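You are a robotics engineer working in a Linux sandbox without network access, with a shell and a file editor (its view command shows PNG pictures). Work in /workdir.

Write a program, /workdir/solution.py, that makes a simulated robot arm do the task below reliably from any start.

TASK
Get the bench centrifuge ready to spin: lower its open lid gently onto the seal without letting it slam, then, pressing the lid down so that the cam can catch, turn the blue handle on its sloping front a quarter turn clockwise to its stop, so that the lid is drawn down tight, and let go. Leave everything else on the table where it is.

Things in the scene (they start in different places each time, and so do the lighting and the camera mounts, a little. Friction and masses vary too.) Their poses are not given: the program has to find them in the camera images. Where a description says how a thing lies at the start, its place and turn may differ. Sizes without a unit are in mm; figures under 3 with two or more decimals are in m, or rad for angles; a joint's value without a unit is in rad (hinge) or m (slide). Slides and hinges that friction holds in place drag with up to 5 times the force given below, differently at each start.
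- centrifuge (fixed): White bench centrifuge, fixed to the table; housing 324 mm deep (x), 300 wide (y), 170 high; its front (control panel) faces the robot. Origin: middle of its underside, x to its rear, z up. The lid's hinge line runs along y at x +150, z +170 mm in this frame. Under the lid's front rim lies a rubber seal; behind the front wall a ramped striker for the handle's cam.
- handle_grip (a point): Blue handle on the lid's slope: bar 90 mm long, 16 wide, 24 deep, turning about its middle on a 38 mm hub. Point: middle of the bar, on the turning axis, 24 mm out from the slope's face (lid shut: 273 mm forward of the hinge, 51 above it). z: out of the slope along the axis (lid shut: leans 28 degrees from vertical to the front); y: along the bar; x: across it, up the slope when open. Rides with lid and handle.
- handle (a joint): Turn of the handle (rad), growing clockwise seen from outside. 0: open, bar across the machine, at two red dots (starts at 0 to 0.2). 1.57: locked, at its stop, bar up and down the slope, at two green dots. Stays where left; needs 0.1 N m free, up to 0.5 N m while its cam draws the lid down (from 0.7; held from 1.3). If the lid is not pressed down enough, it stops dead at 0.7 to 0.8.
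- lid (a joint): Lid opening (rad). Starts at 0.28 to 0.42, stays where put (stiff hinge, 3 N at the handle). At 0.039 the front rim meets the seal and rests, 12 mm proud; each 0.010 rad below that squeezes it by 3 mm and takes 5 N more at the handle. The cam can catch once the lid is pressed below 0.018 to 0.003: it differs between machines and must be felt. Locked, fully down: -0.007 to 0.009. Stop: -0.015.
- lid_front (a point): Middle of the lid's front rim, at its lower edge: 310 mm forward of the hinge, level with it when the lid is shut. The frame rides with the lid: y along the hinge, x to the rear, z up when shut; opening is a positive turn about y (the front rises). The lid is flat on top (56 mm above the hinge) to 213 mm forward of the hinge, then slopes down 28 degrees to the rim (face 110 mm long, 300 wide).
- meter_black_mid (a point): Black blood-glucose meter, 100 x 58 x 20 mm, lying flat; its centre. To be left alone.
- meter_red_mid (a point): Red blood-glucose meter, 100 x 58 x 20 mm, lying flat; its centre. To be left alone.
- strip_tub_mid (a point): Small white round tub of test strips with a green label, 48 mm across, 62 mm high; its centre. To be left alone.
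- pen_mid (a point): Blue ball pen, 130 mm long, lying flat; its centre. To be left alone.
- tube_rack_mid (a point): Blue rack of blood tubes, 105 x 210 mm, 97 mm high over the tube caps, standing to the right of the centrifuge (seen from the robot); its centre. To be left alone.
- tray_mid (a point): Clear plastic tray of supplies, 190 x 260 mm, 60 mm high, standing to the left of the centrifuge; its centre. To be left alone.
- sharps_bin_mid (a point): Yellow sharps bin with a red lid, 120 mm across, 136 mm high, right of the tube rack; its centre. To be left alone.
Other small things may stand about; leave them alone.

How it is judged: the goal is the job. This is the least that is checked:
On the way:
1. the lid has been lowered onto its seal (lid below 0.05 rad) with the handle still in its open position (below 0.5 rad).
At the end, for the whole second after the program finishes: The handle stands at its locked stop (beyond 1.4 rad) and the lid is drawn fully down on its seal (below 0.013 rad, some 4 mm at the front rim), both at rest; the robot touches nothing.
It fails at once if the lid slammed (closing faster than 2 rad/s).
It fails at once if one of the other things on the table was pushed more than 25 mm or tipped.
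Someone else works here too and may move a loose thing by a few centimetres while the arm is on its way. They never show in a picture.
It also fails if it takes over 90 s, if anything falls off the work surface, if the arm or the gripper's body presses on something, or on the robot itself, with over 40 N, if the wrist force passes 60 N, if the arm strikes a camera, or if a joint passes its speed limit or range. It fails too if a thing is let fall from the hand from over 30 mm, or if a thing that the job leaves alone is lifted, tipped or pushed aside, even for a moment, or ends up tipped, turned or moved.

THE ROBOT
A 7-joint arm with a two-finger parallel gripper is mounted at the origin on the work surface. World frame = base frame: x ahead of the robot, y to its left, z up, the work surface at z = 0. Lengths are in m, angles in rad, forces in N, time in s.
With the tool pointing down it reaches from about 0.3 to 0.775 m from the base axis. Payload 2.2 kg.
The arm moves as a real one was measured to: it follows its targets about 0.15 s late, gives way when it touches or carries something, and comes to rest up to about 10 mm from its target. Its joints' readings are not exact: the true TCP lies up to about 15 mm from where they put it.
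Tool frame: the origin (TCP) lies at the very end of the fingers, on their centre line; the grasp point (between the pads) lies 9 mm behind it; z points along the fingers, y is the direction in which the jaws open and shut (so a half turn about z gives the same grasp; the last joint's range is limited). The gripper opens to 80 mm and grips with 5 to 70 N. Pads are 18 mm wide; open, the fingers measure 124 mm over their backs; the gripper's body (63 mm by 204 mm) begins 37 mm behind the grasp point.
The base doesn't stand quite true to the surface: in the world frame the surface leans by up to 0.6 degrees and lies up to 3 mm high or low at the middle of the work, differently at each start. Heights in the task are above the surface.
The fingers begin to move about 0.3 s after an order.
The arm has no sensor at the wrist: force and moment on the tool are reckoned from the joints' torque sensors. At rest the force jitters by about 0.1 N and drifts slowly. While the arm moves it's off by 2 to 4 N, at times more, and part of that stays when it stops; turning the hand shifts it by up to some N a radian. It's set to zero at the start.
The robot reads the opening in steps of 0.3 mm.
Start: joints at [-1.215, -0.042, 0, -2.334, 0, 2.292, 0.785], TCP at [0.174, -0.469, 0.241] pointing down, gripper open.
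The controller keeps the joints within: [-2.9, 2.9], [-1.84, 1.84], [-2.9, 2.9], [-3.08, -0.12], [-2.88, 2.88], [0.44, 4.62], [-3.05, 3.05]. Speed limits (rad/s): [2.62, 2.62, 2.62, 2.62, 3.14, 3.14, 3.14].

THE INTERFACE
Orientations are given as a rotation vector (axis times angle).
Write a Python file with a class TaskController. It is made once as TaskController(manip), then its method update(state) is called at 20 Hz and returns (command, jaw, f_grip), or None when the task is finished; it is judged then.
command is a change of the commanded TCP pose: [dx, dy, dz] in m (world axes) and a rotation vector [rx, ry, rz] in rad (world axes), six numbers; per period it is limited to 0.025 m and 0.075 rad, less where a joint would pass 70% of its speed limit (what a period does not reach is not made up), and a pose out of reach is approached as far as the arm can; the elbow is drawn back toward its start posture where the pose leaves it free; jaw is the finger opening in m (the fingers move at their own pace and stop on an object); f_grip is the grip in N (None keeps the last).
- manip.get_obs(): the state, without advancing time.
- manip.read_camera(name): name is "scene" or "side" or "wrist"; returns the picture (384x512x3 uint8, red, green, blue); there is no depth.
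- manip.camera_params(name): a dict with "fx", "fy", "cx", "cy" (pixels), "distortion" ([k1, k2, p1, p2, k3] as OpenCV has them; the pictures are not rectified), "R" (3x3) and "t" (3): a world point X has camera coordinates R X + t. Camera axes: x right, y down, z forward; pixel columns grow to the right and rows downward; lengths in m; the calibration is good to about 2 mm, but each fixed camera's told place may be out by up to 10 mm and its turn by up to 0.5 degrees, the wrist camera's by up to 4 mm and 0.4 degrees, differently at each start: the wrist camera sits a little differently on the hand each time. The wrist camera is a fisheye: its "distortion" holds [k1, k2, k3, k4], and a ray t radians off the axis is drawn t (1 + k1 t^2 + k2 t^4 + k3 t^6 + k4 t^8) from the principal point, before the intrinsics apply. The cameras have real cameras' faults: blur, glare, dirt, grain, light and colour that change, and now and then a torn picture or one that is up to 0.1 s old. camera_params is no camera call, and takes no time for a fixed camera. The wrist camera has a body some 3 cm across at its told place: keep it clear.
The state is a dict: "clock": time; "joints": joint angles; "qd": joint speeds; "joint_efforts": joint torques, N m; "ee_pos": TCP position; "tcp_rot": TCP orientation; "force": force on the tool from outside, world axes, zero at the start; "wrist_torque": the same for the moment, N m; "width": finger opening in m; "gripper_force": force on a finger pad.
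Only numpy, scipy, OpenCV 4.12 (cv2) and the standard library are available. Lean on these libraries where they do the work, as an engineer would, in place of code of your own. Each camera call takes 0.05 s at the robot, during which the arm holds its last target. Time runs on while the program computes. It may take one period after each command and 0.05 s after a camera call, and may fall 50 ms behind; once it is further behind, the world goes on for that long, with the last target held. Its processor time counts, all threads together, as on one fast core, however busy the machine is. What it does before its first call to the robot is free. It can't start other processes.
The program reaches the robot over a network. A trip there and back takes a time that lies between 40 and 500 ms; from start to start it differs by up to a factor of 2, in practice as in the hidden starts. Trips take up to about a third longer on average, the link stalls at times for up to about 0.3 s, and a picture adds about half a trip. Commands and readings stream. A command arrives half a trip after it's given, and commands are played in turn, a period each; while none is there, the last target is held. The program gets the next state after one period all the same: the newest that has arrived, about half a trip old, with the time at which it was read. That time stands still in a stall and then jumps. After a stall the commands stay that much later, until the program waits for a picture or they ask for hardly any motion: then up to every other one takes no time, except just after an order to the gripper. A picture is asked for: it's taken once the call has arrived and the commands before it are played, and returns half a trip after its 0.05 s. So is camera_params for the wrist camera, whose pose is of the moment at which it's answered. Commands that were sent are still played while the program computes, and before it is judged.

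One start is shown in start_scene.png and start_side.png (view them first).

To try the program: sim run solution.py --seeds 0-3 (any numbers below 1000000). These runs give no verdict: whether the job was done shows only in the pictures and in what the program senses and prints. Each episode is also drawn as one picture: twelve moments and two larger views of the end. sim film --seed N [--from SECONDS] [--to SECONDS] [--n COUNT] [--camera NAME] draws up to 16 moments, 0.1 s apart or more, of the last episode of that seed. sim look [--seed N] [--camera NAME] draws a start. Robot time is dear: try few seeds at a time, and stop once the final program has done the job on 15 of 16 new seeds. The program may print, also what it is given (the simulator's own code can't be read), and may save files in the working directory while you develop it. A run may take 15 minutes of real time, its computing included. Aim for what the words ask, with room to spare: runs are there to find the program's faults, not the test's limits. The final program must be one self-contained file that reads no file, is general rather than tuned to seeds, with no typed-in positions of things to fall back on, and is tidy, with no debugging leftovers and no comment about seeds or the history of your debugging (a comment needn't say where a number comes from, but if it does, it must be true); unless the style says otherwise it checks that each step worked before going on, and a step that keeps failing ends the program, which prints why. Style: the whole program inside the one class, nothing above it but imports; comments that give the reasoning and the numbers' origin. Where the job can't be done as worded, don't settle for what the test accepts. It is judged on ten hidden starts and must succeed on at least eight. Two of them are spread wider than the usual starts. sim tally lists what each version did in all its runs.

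View /workdir/start_scene.png

View /workdir/start_side.png

```bash
cd /workdir; ls -la; sim --help; sim run --help; sim look --help; sim film --help; nproc; python3 -c "import cv2,scipy,numpy;print(cv2.__version__,scipy.__version__,numpy.__version__)"
```

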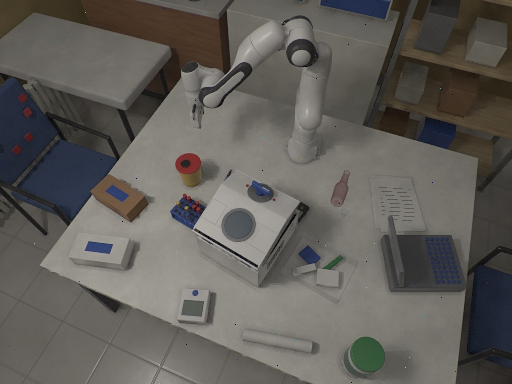

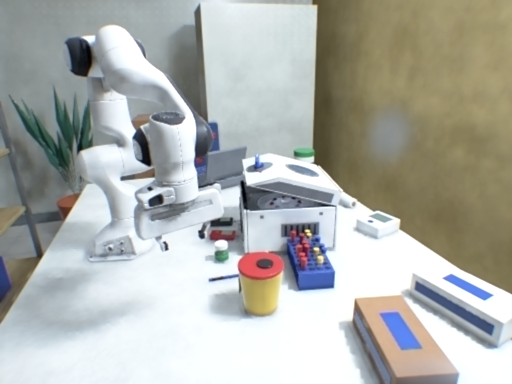

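```text
total 476
drwxr-xr-x  3 agent agent   4096 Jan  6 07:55 .
drwxr-xr-x 23 root  root    4096 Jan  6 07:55 ..
drwxr-xr-x  2 agent agent   4096 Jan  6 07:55 pics
-rw-r--r--  1 agent agent 258777 Jan  1  1970 start_scene.png
-rw-r--r--  1 agent agent 212925 Jan  1  1970 start_side.png
usage: sim [-h] {run,look,film,tally} ...

positional arguments:
  {run,look,film,tally}

options:
  -h, --help            show this help message and exit
usage: sim run [-h] [--seeds SEEDS] [--film] program

positional arguments:
  program

options:
  -h, --help     show this help message and exit
  --seeds SEEDS
  --film
usage: sim look [-h] [--seed SEED] [--camera CAMERA]

options:
  -h, --help       show this help message and exit
  --seed SEED
  --camera CAMERA
usage: sim film [-h] [--seed SEED] [--from START] [--to STOP] [--n N]
                [--camera CAMERA]

options:
  -h, --help       show this help message and exit
  --seed SEED
  --from START
  --to STOP
  --n N
  --camera CAMERA
4
4.12.0 1.16.1 2.3.5
```

```bash
cd /workdir; for s in 1 2 3; do sim look --seed $s; done; sim look --seed 1 --camera wrist; ls pics; sim tally
```

```text
picture: /workdir/pics/look_1.png
picture: /workdir/pics/look_2.png
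picture: /workdir/pics/look_3.png
picture: /workdir/pics/look_4.png
look_1.png
look_2.png
look_3.png
look_4.png
no runs yet
```

View /workdir/pics/look_1.png

View /workdir/pics/look_2.png

View /workdir/pics/look_3.png

View /workdir/pics/look_4.png

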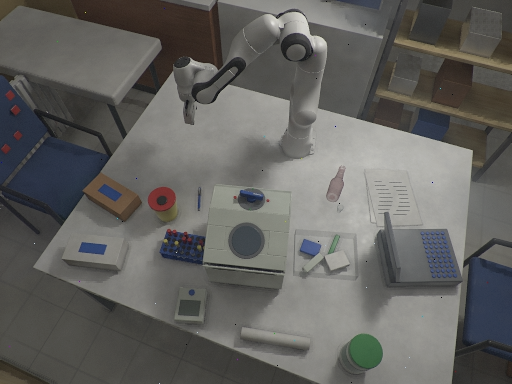

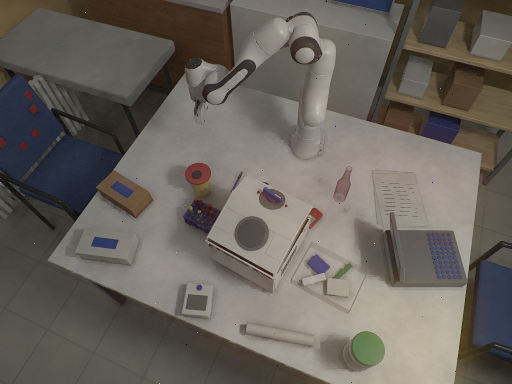

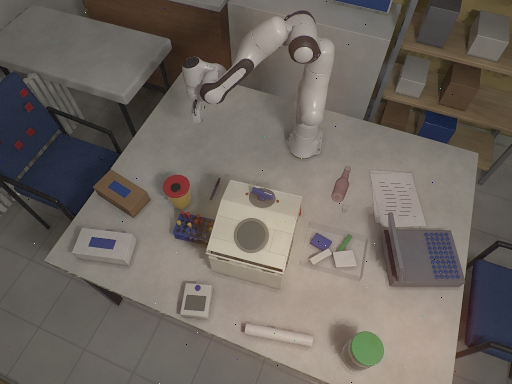

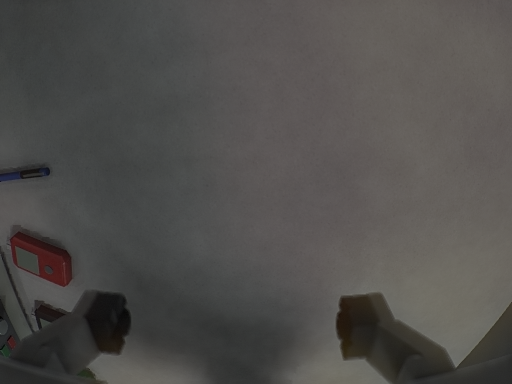

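```bash
cd /workdir; mkdir -p dev data; cat > dev/probe0.py <<'E'
import numpy as np, cv2, pickle
class TaskController:
    def __init__(s,m):
        s.m=m
        o=m.get_obs(); print(o)
        d={}
        for n in ['scene','side','wrist']:
            im=m.read_camera(n); p=m.camera_params(n); print(n,p,m.get_obs()['clock'])
            print('pos',-np.array(p['R']).T@np.array(p['t']))
            d[n]=(im,p)
        pickle.dump((o,d),open('/workdir/data/p0.pkl','wb'))
    def update(s,st): return None
E
sim run dev/probe0.py --seeds 1; ls data pics
```

```text
seed 1: ran (2.23 s)
  peaks (forces smoothed over 0.04 s; joint_speed as a share of its limit): {'wrist_N': 0.05, 'joint_speed': 0.0}
  printed:
    {'clock': 0.0, 'joints': array([-1.21509974e+00, -4.18318994e-02,  1.00312659e-04, -2.33584615e+00,
            5.28731438e-07,  2.29243086e+00,  7.85399186e-01]), 'qd': array([-0.0021597 , -0.00043451,  0.00299764,  0.00212027,  0.00172673,
            0.00227081,  0.00108358]), 'joint_efforts': array([ 2.09835554e-01, -2.68415935e+01,  1.92759972e-01,  2.10468592e+01,
            4.66027214e-01,  2.35840561e+00,  1.61567830e-02]), 'ee_pos': array([ 0.17393892, -0.46806726,  0.24055182]), 'tcp_rot': array([-2.57874950e+00,  1.79276121e+00,  2.04499210e-03]), 'force': array([0., 0., 0.]), 'wrist_torque': array([ 0.00500251, -0.0114455 ,  0.00338627]), 'gripper_force': 0.0, 'width': 0.08057099999999999}
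    scene {'fx': 370.49066666666664, 'fy': 370.3306666666667, 'cx': 255.6653333333333, 'cy': 195.94799999999998, 'distortion': array([-7.390e-03, -5.318e-02, -5.800e-04,  2.000e-05,  3.621e-02]), 'R': array([[-0.35063207,  0.93646514,  0.00949676],
           [ 0.79723123,  0.30379022, -0.52166452],
           [-0.49140566, -0.1753412 , -0.85309785]]), 't': array([ 0.20470536, -0.25529111,  1.89644916])} 0.2
    pos [1.20722816 0.21838117 1.48273635]
    side {'fx': 340.704, 'fy': 340.704, 'cx': 255.5, 'cy': 191.5, 'distortion': array([-0.05,  0.06,  0.  ,  0.  ,  0.  ]), 'R': array([[ 0.96464211, -0.26119743, -0.03523493],
           [-0.12009515, -0.31660111, -0.94092555],
           [ 0.23461192,  0.91188795, -0.33677531]]), 't': array([-0.46325604,  0.21808215,  1.23133802])} 0.425
    pos [ 0.18418031 -1.17479854  0.60356052]
    wrist {'fx': 335.44000000000005, 'fy': 335.20000000000005, 'cx': 255.5, 'cy': 191.5, 'distortion': array([-0.012,  0.   ,  0.   ,  0.   ]), 'R': array([[-9.37274304e-01, -3.48592706e-01, -6.69577189e-05],
           [-3.22356970e-01,  8.66660158e-01,  3.80770473e-01],
           [-1.32675780e-01,  3.56907965e-01, -9.24669585e-01]]), 't': array([-0.00584794,  0.41161233,  0.52845864])} 0.8667
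    pos [ 0.19731865 -0.54737766  0.33191942]
1 run
data:
p0.pkl

pics:
look_1.png
look_2.png
look_3.png
look_4.png
```

```bash
cd /workdir; cat > dev/a.py <<'E'
import pickle,numpy as np,cv2
from scipy.spatial.transform import Rotation as Ro
o,d=pickle.load(open('data/p0.pkl','rb'))
im,p=d['scene']
def bp(u,v,z):
    r=p['R'].T@np.array([(u-p['cx'])/p['fx'],(v-p['cy'])/p['fy'],1]);c=-p['R'].T@p['t'];return c+r*(z-c[2])/r[2]
print(bp(251,196,.31),bp(246,240,.28))
Rt=Ro.from_rotvec(o['tcp_rot']).as_matrix();w=d['wrist'][1]
print(Rt.T@(-w['R'].T@w['t']-o['ee_pos']),Rt.T@w['R'].T)
a=cv2.resize(im[160:310,170:330],None,fx=5,fy=5,interpolation=cv2.INTER_CUBIC)
b=cv2.resize(d['side'][0][120:270,210:370],None,fx=5,fy=5,interpolation=cv2.INTER_CUBIC)
cv2.imwrite('data/v.png',np.hstack([a,b])[...,::-1])
E
python3 dev/a.py
```

View /workdir/data/v.png

```text
[ 0.53807747 -0.03875064  0.31      ] [0.698193   0.00338257 0.28      ]
[ 0.0823424   0.00571148 -0.09149807] [[ 2.75040451e-04 -9.25271294e-01 -3.79305887e-01]
 [ 9.99999960e-01  2.81161515e-04  3.92552878e-05]
 [ 7.03244267e-05 -3.79305883e-01  9.25271334e-01]]
```

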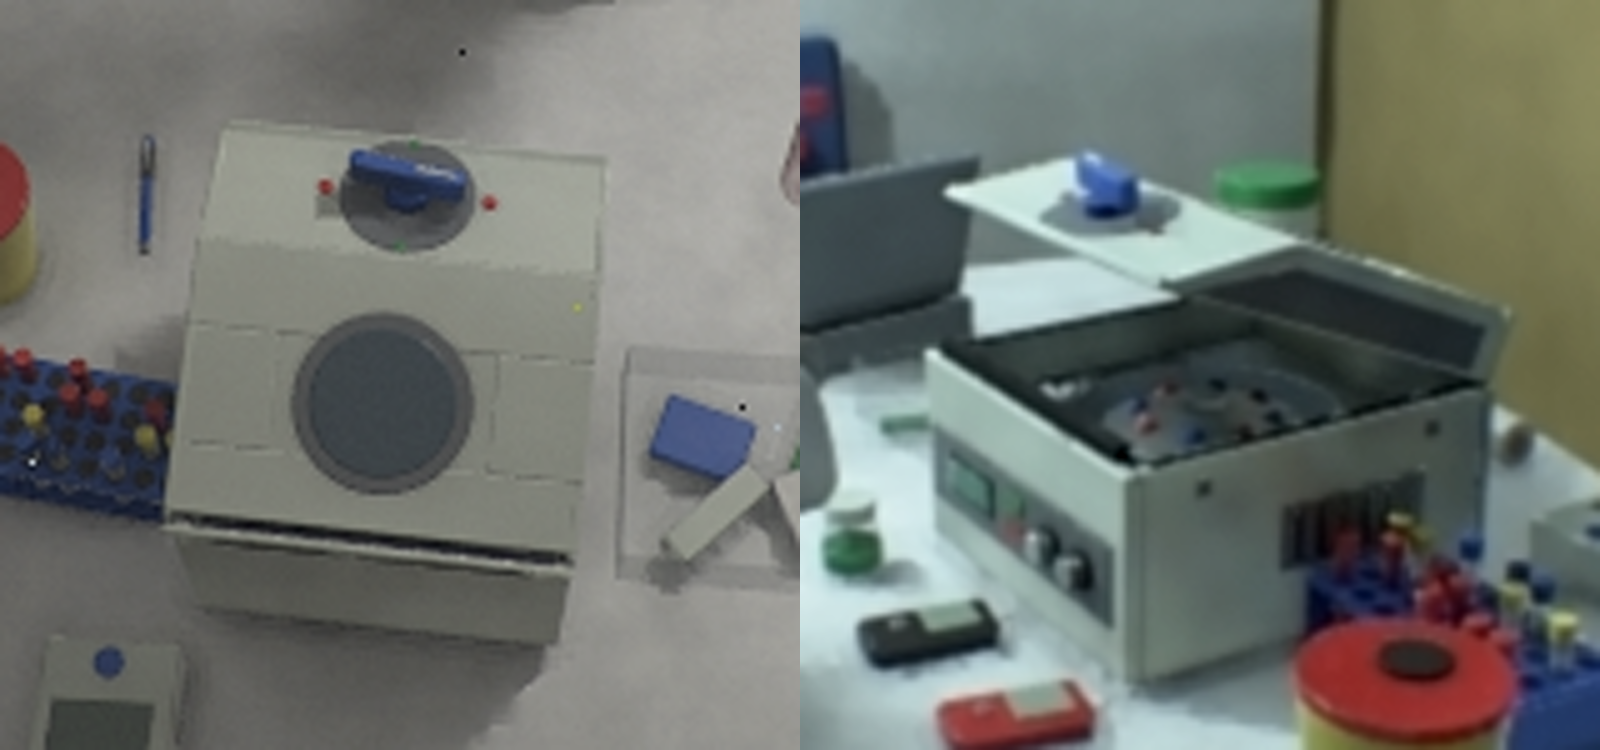

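```bash
cd /workdir; cat > dev/probe1.py <<'E'
import numpy as np, cv2, pickle
from scipy.spatial.transform import Rotation as Ro, Slerp
class TaskController:
    def __init__(s,m):
        s.m=m; s.st=m.get_obs(); s.p=s.st['ee_pos'].copy(); s.R=Ro.from_rotvec(s.st['tcp_rot']); s.g=s.run(); s.jaw=.08; s.log=[]; s.pics=[]
    def update(s,st):
        s.st=st; s.log.append((st,s.p.copy(),s.R.as_rotvec()))
        r=next(s.g,None)
        if r is None: pickle.dump((s.log,s.pics),open('/workdir/data/p1.pkl','wb'))
        return r
    def cmd(s,p,R):
        c=np.r_[p-s.p,(R*s.R.inv()).as_rotvec()]; s.p=p; s.R=R; return c,s.jaw,20
    def move(s,p,R,v=.25,w=.8):
        p0,R0=s.p,s.R; rv=(R*R0.inv()).as_rotvec()
        n=int(max(np.linalg.norm(p-p0)/v,np.linalg.norm(rv)/w,.4)*1.5*20)
        for i in range(1,n+1):
            u=i/n;u=u*u*(3-2*u)
            yield s.cmd(p0+u*(p-p0),Ro.from_rotvec(u*rv)*R0)
    def wait(s,t):
        for i in range(int(t*20)): yield s.cmd(s.p,s.R)
    def snap(s):
        yield from s.wait(.8)
        im=s.m.read_camera('wrist');p=s.m.camera_params('wrist');o=s.m.get_obs()
        s.pics.append((im,p,o)); print(o['clock'],(o['ee_pos']-s.p).round(4),(Ro.from_rotvec(o['tcp_rot'])*s.R.inv()).as_rotvec().round(4),o['force'].round(1),o['wrist_torque'].round(2),o['joints'].round(2))
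    def run(s):
        h=np.array([.538,-.039,.31]);yaw=.26
        def T(a,tilt=0): return Ro.from_euler('z',yaw)*Ro.from_euler('y',-tilt)*Ro.from_euler('z',a)*Ro.from_euler('x',np.pi)
        Z=Ro.from_euler('z',yaw)
        yield from s.move(s.p+[.05,.05,.2],s.R)
        for off,a,t in [([-.02,0,.16],0,0),([-.06,0,.10],0,.15),([0,0,.16],1.57,0.0),([.05,-.05,.14],1.57,0.0),([-.014,0,.10],1.57,.14),([-.007,0,.05],1.57,.14)]:
            yield from s.move(h+Z.apply(off),T(a,t)); yield from s.snap()
        s.jaw=.03
        yield from s.wait(1); yield from s.snap()
        s.jaw=.0
        yield from s.wait(1); yield from s.snap()
E
sim run dev/probe1.py --seeds 1; cat > dev/a.py <<'E'
import pickle,numpy as np,cv2
l,p=pickle.load(open('data/p1.pkl','rb'))
cv2.imwrite('data/v.png',np.vstack([np.hstack([x[0] for x in (p+p)[i:i+3]]) for i in (0,3,6)])[...,::-1])
E
python3 dev/a.py
```

View /workdir/data/v.png

```text
seed 1: ran (22.93 s)
  peaks (forces smoothed over 0.04 s; joint_speed as a share of its limit): {'wrist_N': 1.43, 'joint_speed': 0.42}
  printed:
    5.3333 [ 0.0007  0.001  -0.0022] [ 0.009  -0.0225 -0.012 ] [-0.2  4.4 -0.5] [0.1  0.08 0.35] [-0.33 -0.15  0.22 -1.86  0.04  1.73  0.42]
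    7.1833 [ 0.0004 -0.0023 -0.0016] [-0.0081  0.0269 -0.006 ] [1. 4. 0.] [0.04 0.15 0.35] [-0.24 -0.31  0.1  -2.2   0.08  2.    0.35]
    11.4667 [ 0.0008  0.0014 -0.0022] [ 0.018  -0.0219 -0.0168] [-2.5  4.7 -0.6] [0.   0.09 0.25] [-0.07 -0.08 -0.01 -1.79  0.02  1.73 -1.11]
    13.35 [ 0.0027  0.0007 -0.0025] [ 0.0072 -0.0176 -0.0152] [-3.6  5.6  0.9] [0.12 0.11 0.34] [-0.09  0.13 -0.04 -1.58  0.01  1.72 -1.16]
    15.2 [ 0.0001 -0.0033 -0.0014] [-0.0122  0.0252  0.0028] [-3.   5.   0.1] [0.03 0.23 0.29] [-0.09 -0.18 -0.01 -2.07  0.04  2.   -1.16]
    17.05 [-0.0015 -0.0041 -0.0025] [-0.0115  0.0222 -0.0001] [-4.3  4.   1.5] [0.13 0.25 0.4 ] [-0.09 -0.14 -0.01 -2.16  0.04  2.13 -1.16]
    19.3 [-0.0015 -0.0041 -0.0025] [-0.0115  0.0222 -0.0001] [-4.3  4.   1.4] [0.14 0.24 0.39] [-0.09 -0.14 -0.01 -2.16  0.04  2.13 -1.16]
    21.55 [-0.0015 -0.0041 -0.0025] [-0.0115  0.0222 -0.0001] [-4.2  4.   1.6] [0.13 0.25 0.4 ] [-0.09 -0.14 -0.01 -2.16  0.04  2.13 -1.16]
seed 1 drawn, picture: /workdir/pics/film_2_1.png
1 run
```

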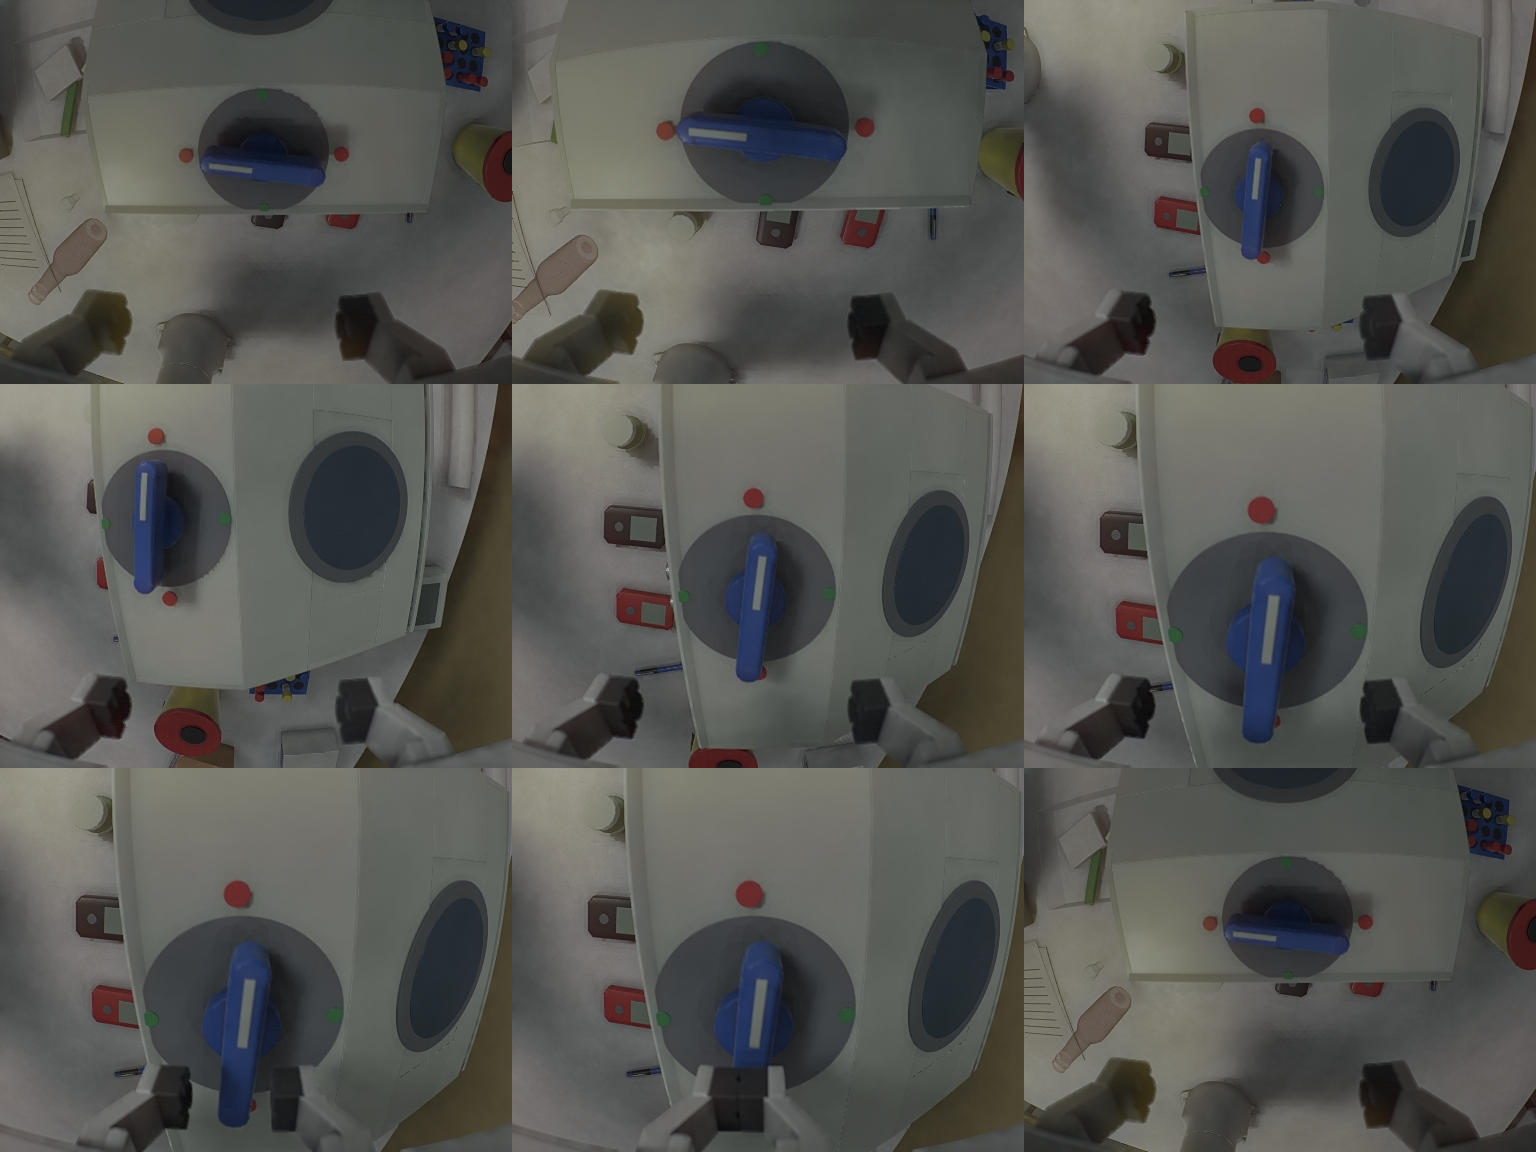

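```bash
cd /workdir; cat > dev/a.py <<'E'
import pickle,numpy as np,cv2
from scipy.spatial.transform import Rotation as Ro
from scipy.optimize import least_squares
np.set_printoptions(precision=4,suppress=True,linewidth=160)
l,P=pickle.load(open('data/p1.pkl','rb'))
def proj(p,X):
    K=np.array([[p['fx'],0,p['cx']],[0,p['fy'],p['cy']],[0,0,1]])
    return cv2.fisheye.projectPoints(np.reshape(X,(-1,1,3)),cv2.Rodrigues(p['R'])[0],p['t'],K,p['distortion'])[0][:,0]
g={'rl':[(186,155),(154,130),(233,115),(155,52),(241,114),(237,126)],'rr':[(341,154),(353,127),None,(169,214),None,None],
'gu':[(262,93),(249,48),(295,191),(224,134),(317,209),(335,247)],'gd':[(264,207),(254,200),(180,191),(105,139),(171,212),(151,250)]}
for k,v in g.items():
    obs=[]
    for (im,p,o),uv in zip(P,v):
        if uv is None: continue
        f=im.astype(float)+5; s=(f[...,0]/f[...,1] if k[0]=='r' else f[...,1]/f[...,0])
        w=s[uv[1]-16:uv[1]+17,uv[0]-16:uv[0]+17]; m=(w>(s[uv[1],uv[0]]+1)/2).astype('u1')
        n,lab,stt,c=cv2.connectedComponentsWithStats(m); i=lab[16,16]
        obs.append((p,c[i]+np.array(uv)-16)); print(k,obs[-1][1],stt[i,4],im[uv[1],uv[0]])
    r=least_squares(lambda X:np.concatenate([proj(p,X)[0]-u for p,u in obs]),[.54,-.04,.28]); print(k,r.x,r.fun.round(1)); g[k]=r.x
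print(np.linalg.norm(g['rl']-g['rr']),np.linalg.norm(g['gu']-g['gd']),(g['rl']+g['rr'])/2,(g['gu']+g['gd'])/2,g['rl']-g['rr'],g['gu']-g['gd'])
for im,p,o in P:
    Rt=Ro.from_rotvec(o['tcp_rot']).as_matrix()
    print(Rt.T@(-p['R'].T@p['t']-o['ee_pos']),Ro.from_matrix(Rt.T@p['R'].T).as_rotvec(),proj(p,o['ee_pos']))
print(np.diff([x[0]['clock'] for x in l])[:150])
cv2.imwrite('data/v.png',np.hstack([cv2.resize(P[i][0][200:,60:440],None,fx=2,fy=2) for i in (5,7)])[...,::-1]*2)
E
python3 dev/a.py
```

View /workdir/pics/film_2_1.png

```text
rl [185.698  155.1342] 149 [98 55 45]
rl [153.1331 130.3185] 248 [106  58  48]
rl [232.5472 115.3774] 159 [106  44  41]
rl [155.543   51.8871] 186 [121  58  49]
rl [241.     113.7867] 286 [108  43  43]
rl [236.8102 125.8292] 527 [105  43  43]
rl [0.5198 0.0074 0.3109] [ 0.8  2.4  6.9  0.9 -0.4 -5.9 -0.8 -9.1  1.2 -1.3  1.4  4.8]
rr [340.9155 153.8451] 142 [83 34 33]
rr [352.308 126.996] 250 [85 36 36]
rr [169.3611 214.2431] 144 [108  44  42]
rr [ 0.5538 -0.1028  0.3279] [-2.2  2.4  6.1 -2.3 -0.8 -5.6]
gu [261.7812  94.0104] 96 [38 67 43]
gu [249.1595  48.2761] 163 [41 71 46]
gu [294.2674 191.6047] 86 [52 83 58]
gu [224.4286 134.3839] 112 [49 87 58]
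gu [316.6552 209.5517] 116 [47 82 54]
gu [334.7333 246.5722] 180 [45 82 53]
gu [ 0.5802 -0.0381  0.3168] [ 0.3  2.4  8.5  0.9  0.2 -6.2  0.4 -9.2  1.4 -1.5  1.1  4.6]
gd [263.8667 206.8   ] 60 [43 71 47]
gd [253.4696 199.3826] 115 [41 72 47]
gd [180.1034 191.7414] 58 [47 80 50]
gd [105.3636 139.303 ] 66 [56 91 59]
gd [171.6273 212.2455] 110 [49 84 54]
gd [150.9337 250.753 ] 166 [46 84 53]
gd [ 0.4923 -0.0628  0.3085] [ 0.3  1.3  6.9  0.8  0.3 -5.5 -0.6 -7.7  1.  -1.5  0.4  4.2]
0.11653809719415645 0.091742477736289 [ 0.5368 -0.0477  0.3194] [ 0.5362 -0.0504  0.3126] [-0.034   0.1102 -0.017 ] [0.088  0.0247 0.0083]
[ 0.0823  0.0057 -0.0915] [-0.3052 -0.3052  1.549 ] [[239.5623 306.4457]]
[ 0.0823  0.0057 -0.0915] [-0.3052 -0.3052  1.5489] [[239.602  306.4601]]
[ 0.0823  0.0057 -0.0915] [-0.3052 -0.3052  1.5489] [[239.6148 306.4641]]
[ 0.0823  0.0057 -0.0915] [-0.3052 -0.3052  1.5489] [[239.6179 306.4671]]
[ 0.0823  0.0057 -0.0915] [-0.3052 -0.3052  1.5489] [[239.6152 306.4668]]
[ 0.0823  0.0057 -0.0915] [-0.3052 -0.3052  1.5489] [[239.6199 306.4644]]
[ 0.0823  0.0057 -0.0915] [-0.3052 -0.3052  1.5489] [[239.6148 306.4678]]
[ 0.0823  0.0057 -0.0915] [-0.3052 -0.3052  1.5489] [[239.6171 306.4585]]
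[0.     0.0167 0.0666 0.05   0.05   0.05   0.05   0.0334 0.0666 0.0417 0.025  0.0667 0.0416 0.075  0.0334 0.0166 0.1    0.0417 0.0583 0.025  0.0417 0.0833
 0.05   0.0334 0.0666 0.0417 0.0583 0.05   0.0334 0.0583 0.0333 0.05   0.075  0.05   0.0334 0.05   0.0666 0.05   0.05   0.05   0.0167 0.05   0.0333 0.1
 0.05   0.05   0.0417 0.0583 0.05   0.05   0.05   0.05   0.0417 0.0583 0.0417 0.0417 0.0666 0.05   0.05   0.05   0.05   0.0417 0.0583 0.0334 0.05   0.05
 0.0583 0.0583 0.05   0.0417 0.05   0.05   0.0583 0.0334 0.0583 0.05   0.05   0.0417 0.0666 0.0417 0.0583 0.05   0.0417 0.0417 0.0666 0.025  0.05   0.0667
 0.05   0.05   0.0417 0.0666 0.0334 0.05   0.0666 0.0417 0.05   0.05   0.55   0.0667 0.0333 0.05   0.0583 0.0584 0.025  0.05   0.0666 0.0417 0.05   0.0583
 0.05   0.0584 0.0416 0.05   0.05   0.05   0.0584 0.0333 0.05   0.05   0.0667 0.05   0.05   0.05   0.05   0.05   0.525  0.0583 0.05   0.05   0.0417 0.0583
 0.0417 0.0416 0.05   0.0334 0.0583 0.0583 0.0417 0.0417 0.05   0.075  0.0583 0.05   0.0417 0.05   0.0416 0.05   0.0584 0.05  ]
```

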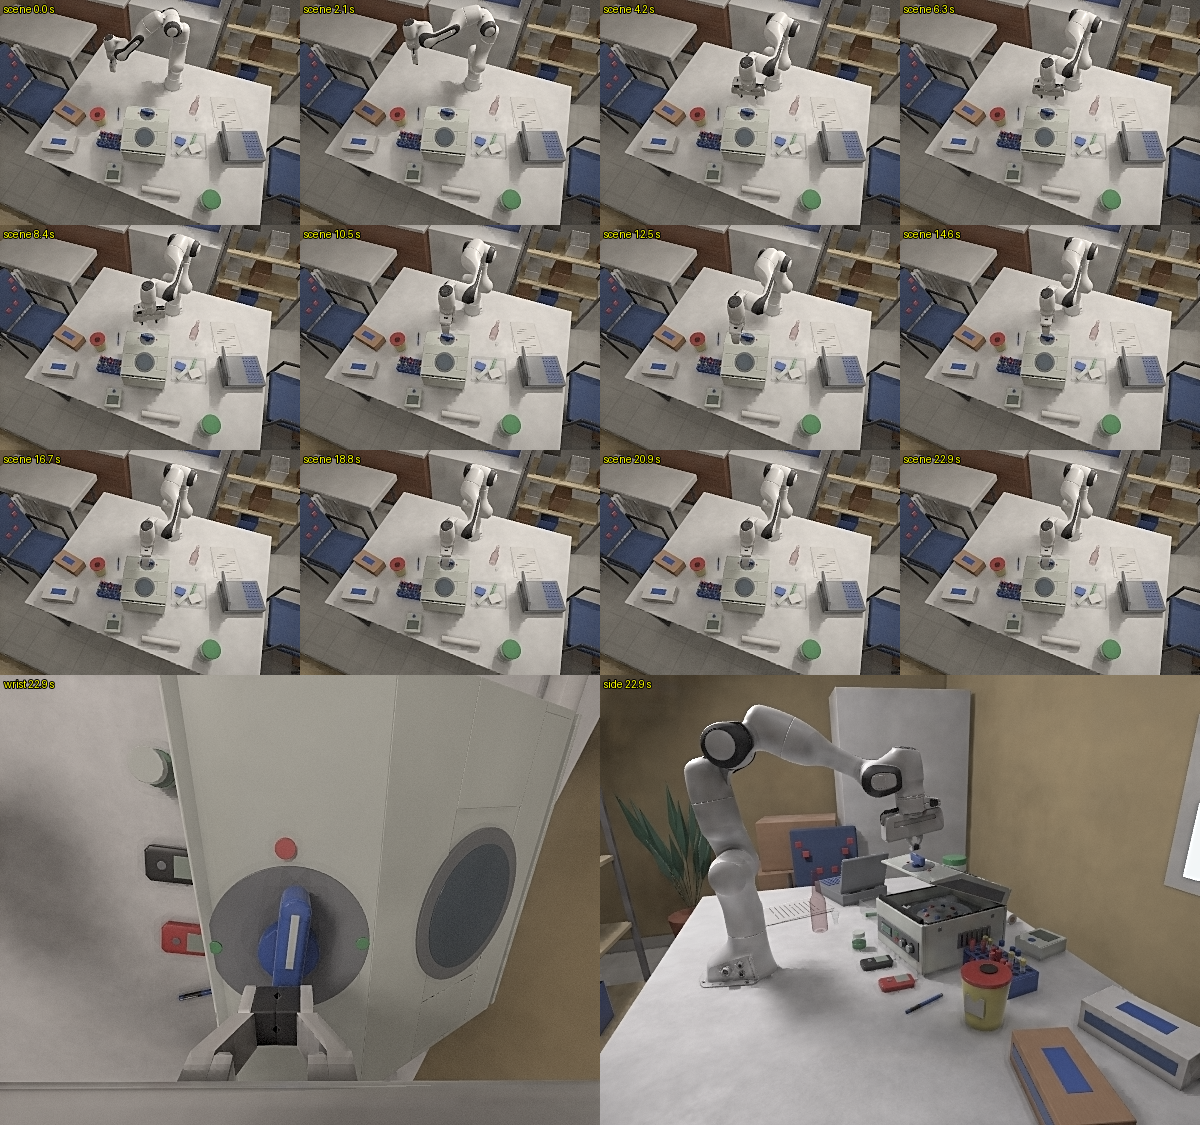

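```bash
cd /workdir; cat >> dev/a.py <<'E'
print('-----')
U={'rl':[(185.698,155.1342),(153.1331,130.3185),(232.5472,115.3774),(155.543,51.8871),(241,113.7867),(236.8102,125.8292)],
'rr':[(340.9155,153.8451),(352.308,126.996),None,(169.3611,214.2431),None,None],
'gu':[(261.7812,94.0104),(249.1595,48.2761),(294.2674,191.6047),(224.4286,134.3839),(316.6552,209.5517),(334.7333,246.5722)],
'gd':[(263.8667,206.8),(253.4696,199.3826),(180.1034,191.7414),(105.3636,139.303),(171.6273,212.2455),(150.9337,250.753)]}
def res(x):
    R=(Ro.from_euler('z',x[3])*Ro.from_euler('y',x[4])*Ro.from_euler('x',x[5])).as_matrix()
    M={'rl':[0,x[6],0],'rr':[0,-x[6],0],'gu':[x[7],0,x[8]],'gd':[-x[7],0,x[8]]}
    out=[]
    for k in U:
        for (im,p,o),uv in zip(P,U[k]):
            if uv is None: continue
            q=dict(p);D=Ro.from_rotvec(x[12:15]).as_matrix();q['R']=D@p['R'];q['t']=D@p['t']+x[9:12]
            out+=list(proj(q,x[:3]+R@M[k])[0]-uv)
    return np.r_[out,x[9:12]/.004*.5,x[12:15]/.007*.5]
r=least_squares(res,[.54,-.04,.3,.26,-.1,0,.06,.045,0,0,0,0,0,0,0]);print(r.x,r.fun.round(1))
print(np.sqrt(np.diag(np.linalg.inv(r.jac.T@r.jac)))*.5)
E
python3 dev/a.py | sed -n '/-----/,$p'
```

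View /workdir/data/v.png

```text
-----
[ 0.539  -0.0515  0.3028  0.2224 -0.0962 -0.0169  0.0619  0.0473 -0.0003 -0.0077 -0.0044 -0.003  -0.035   0.0214 -0.0479] [-2.1  1.5  2.  -1.   0.8 -1.7 -0.1  0.1  0.2 -0.4 -0.2  1.1 -2.2  0.1  0.9 -1.2  0.4  1.1 -2.3  0.7  2.3 -0.1  1.3 -1.7  0.2 -0.2 -0.  -0.3 -1.3  1.5 -1.8
  1.4  1.4 -0.6  1.  -1.1  0.4  0.6 -0.2 -0.7 -1.   0.3 -1.  -0.6 -0.4 -2.5  1.5 -3.4]
[0.0002 0.0002 0.0021 0.0034 0.0062 0.0081 0.0002 0.0002 0.0005 0.0005 0.0007 0.0024 0.0023 0.0023 0.0027]
```

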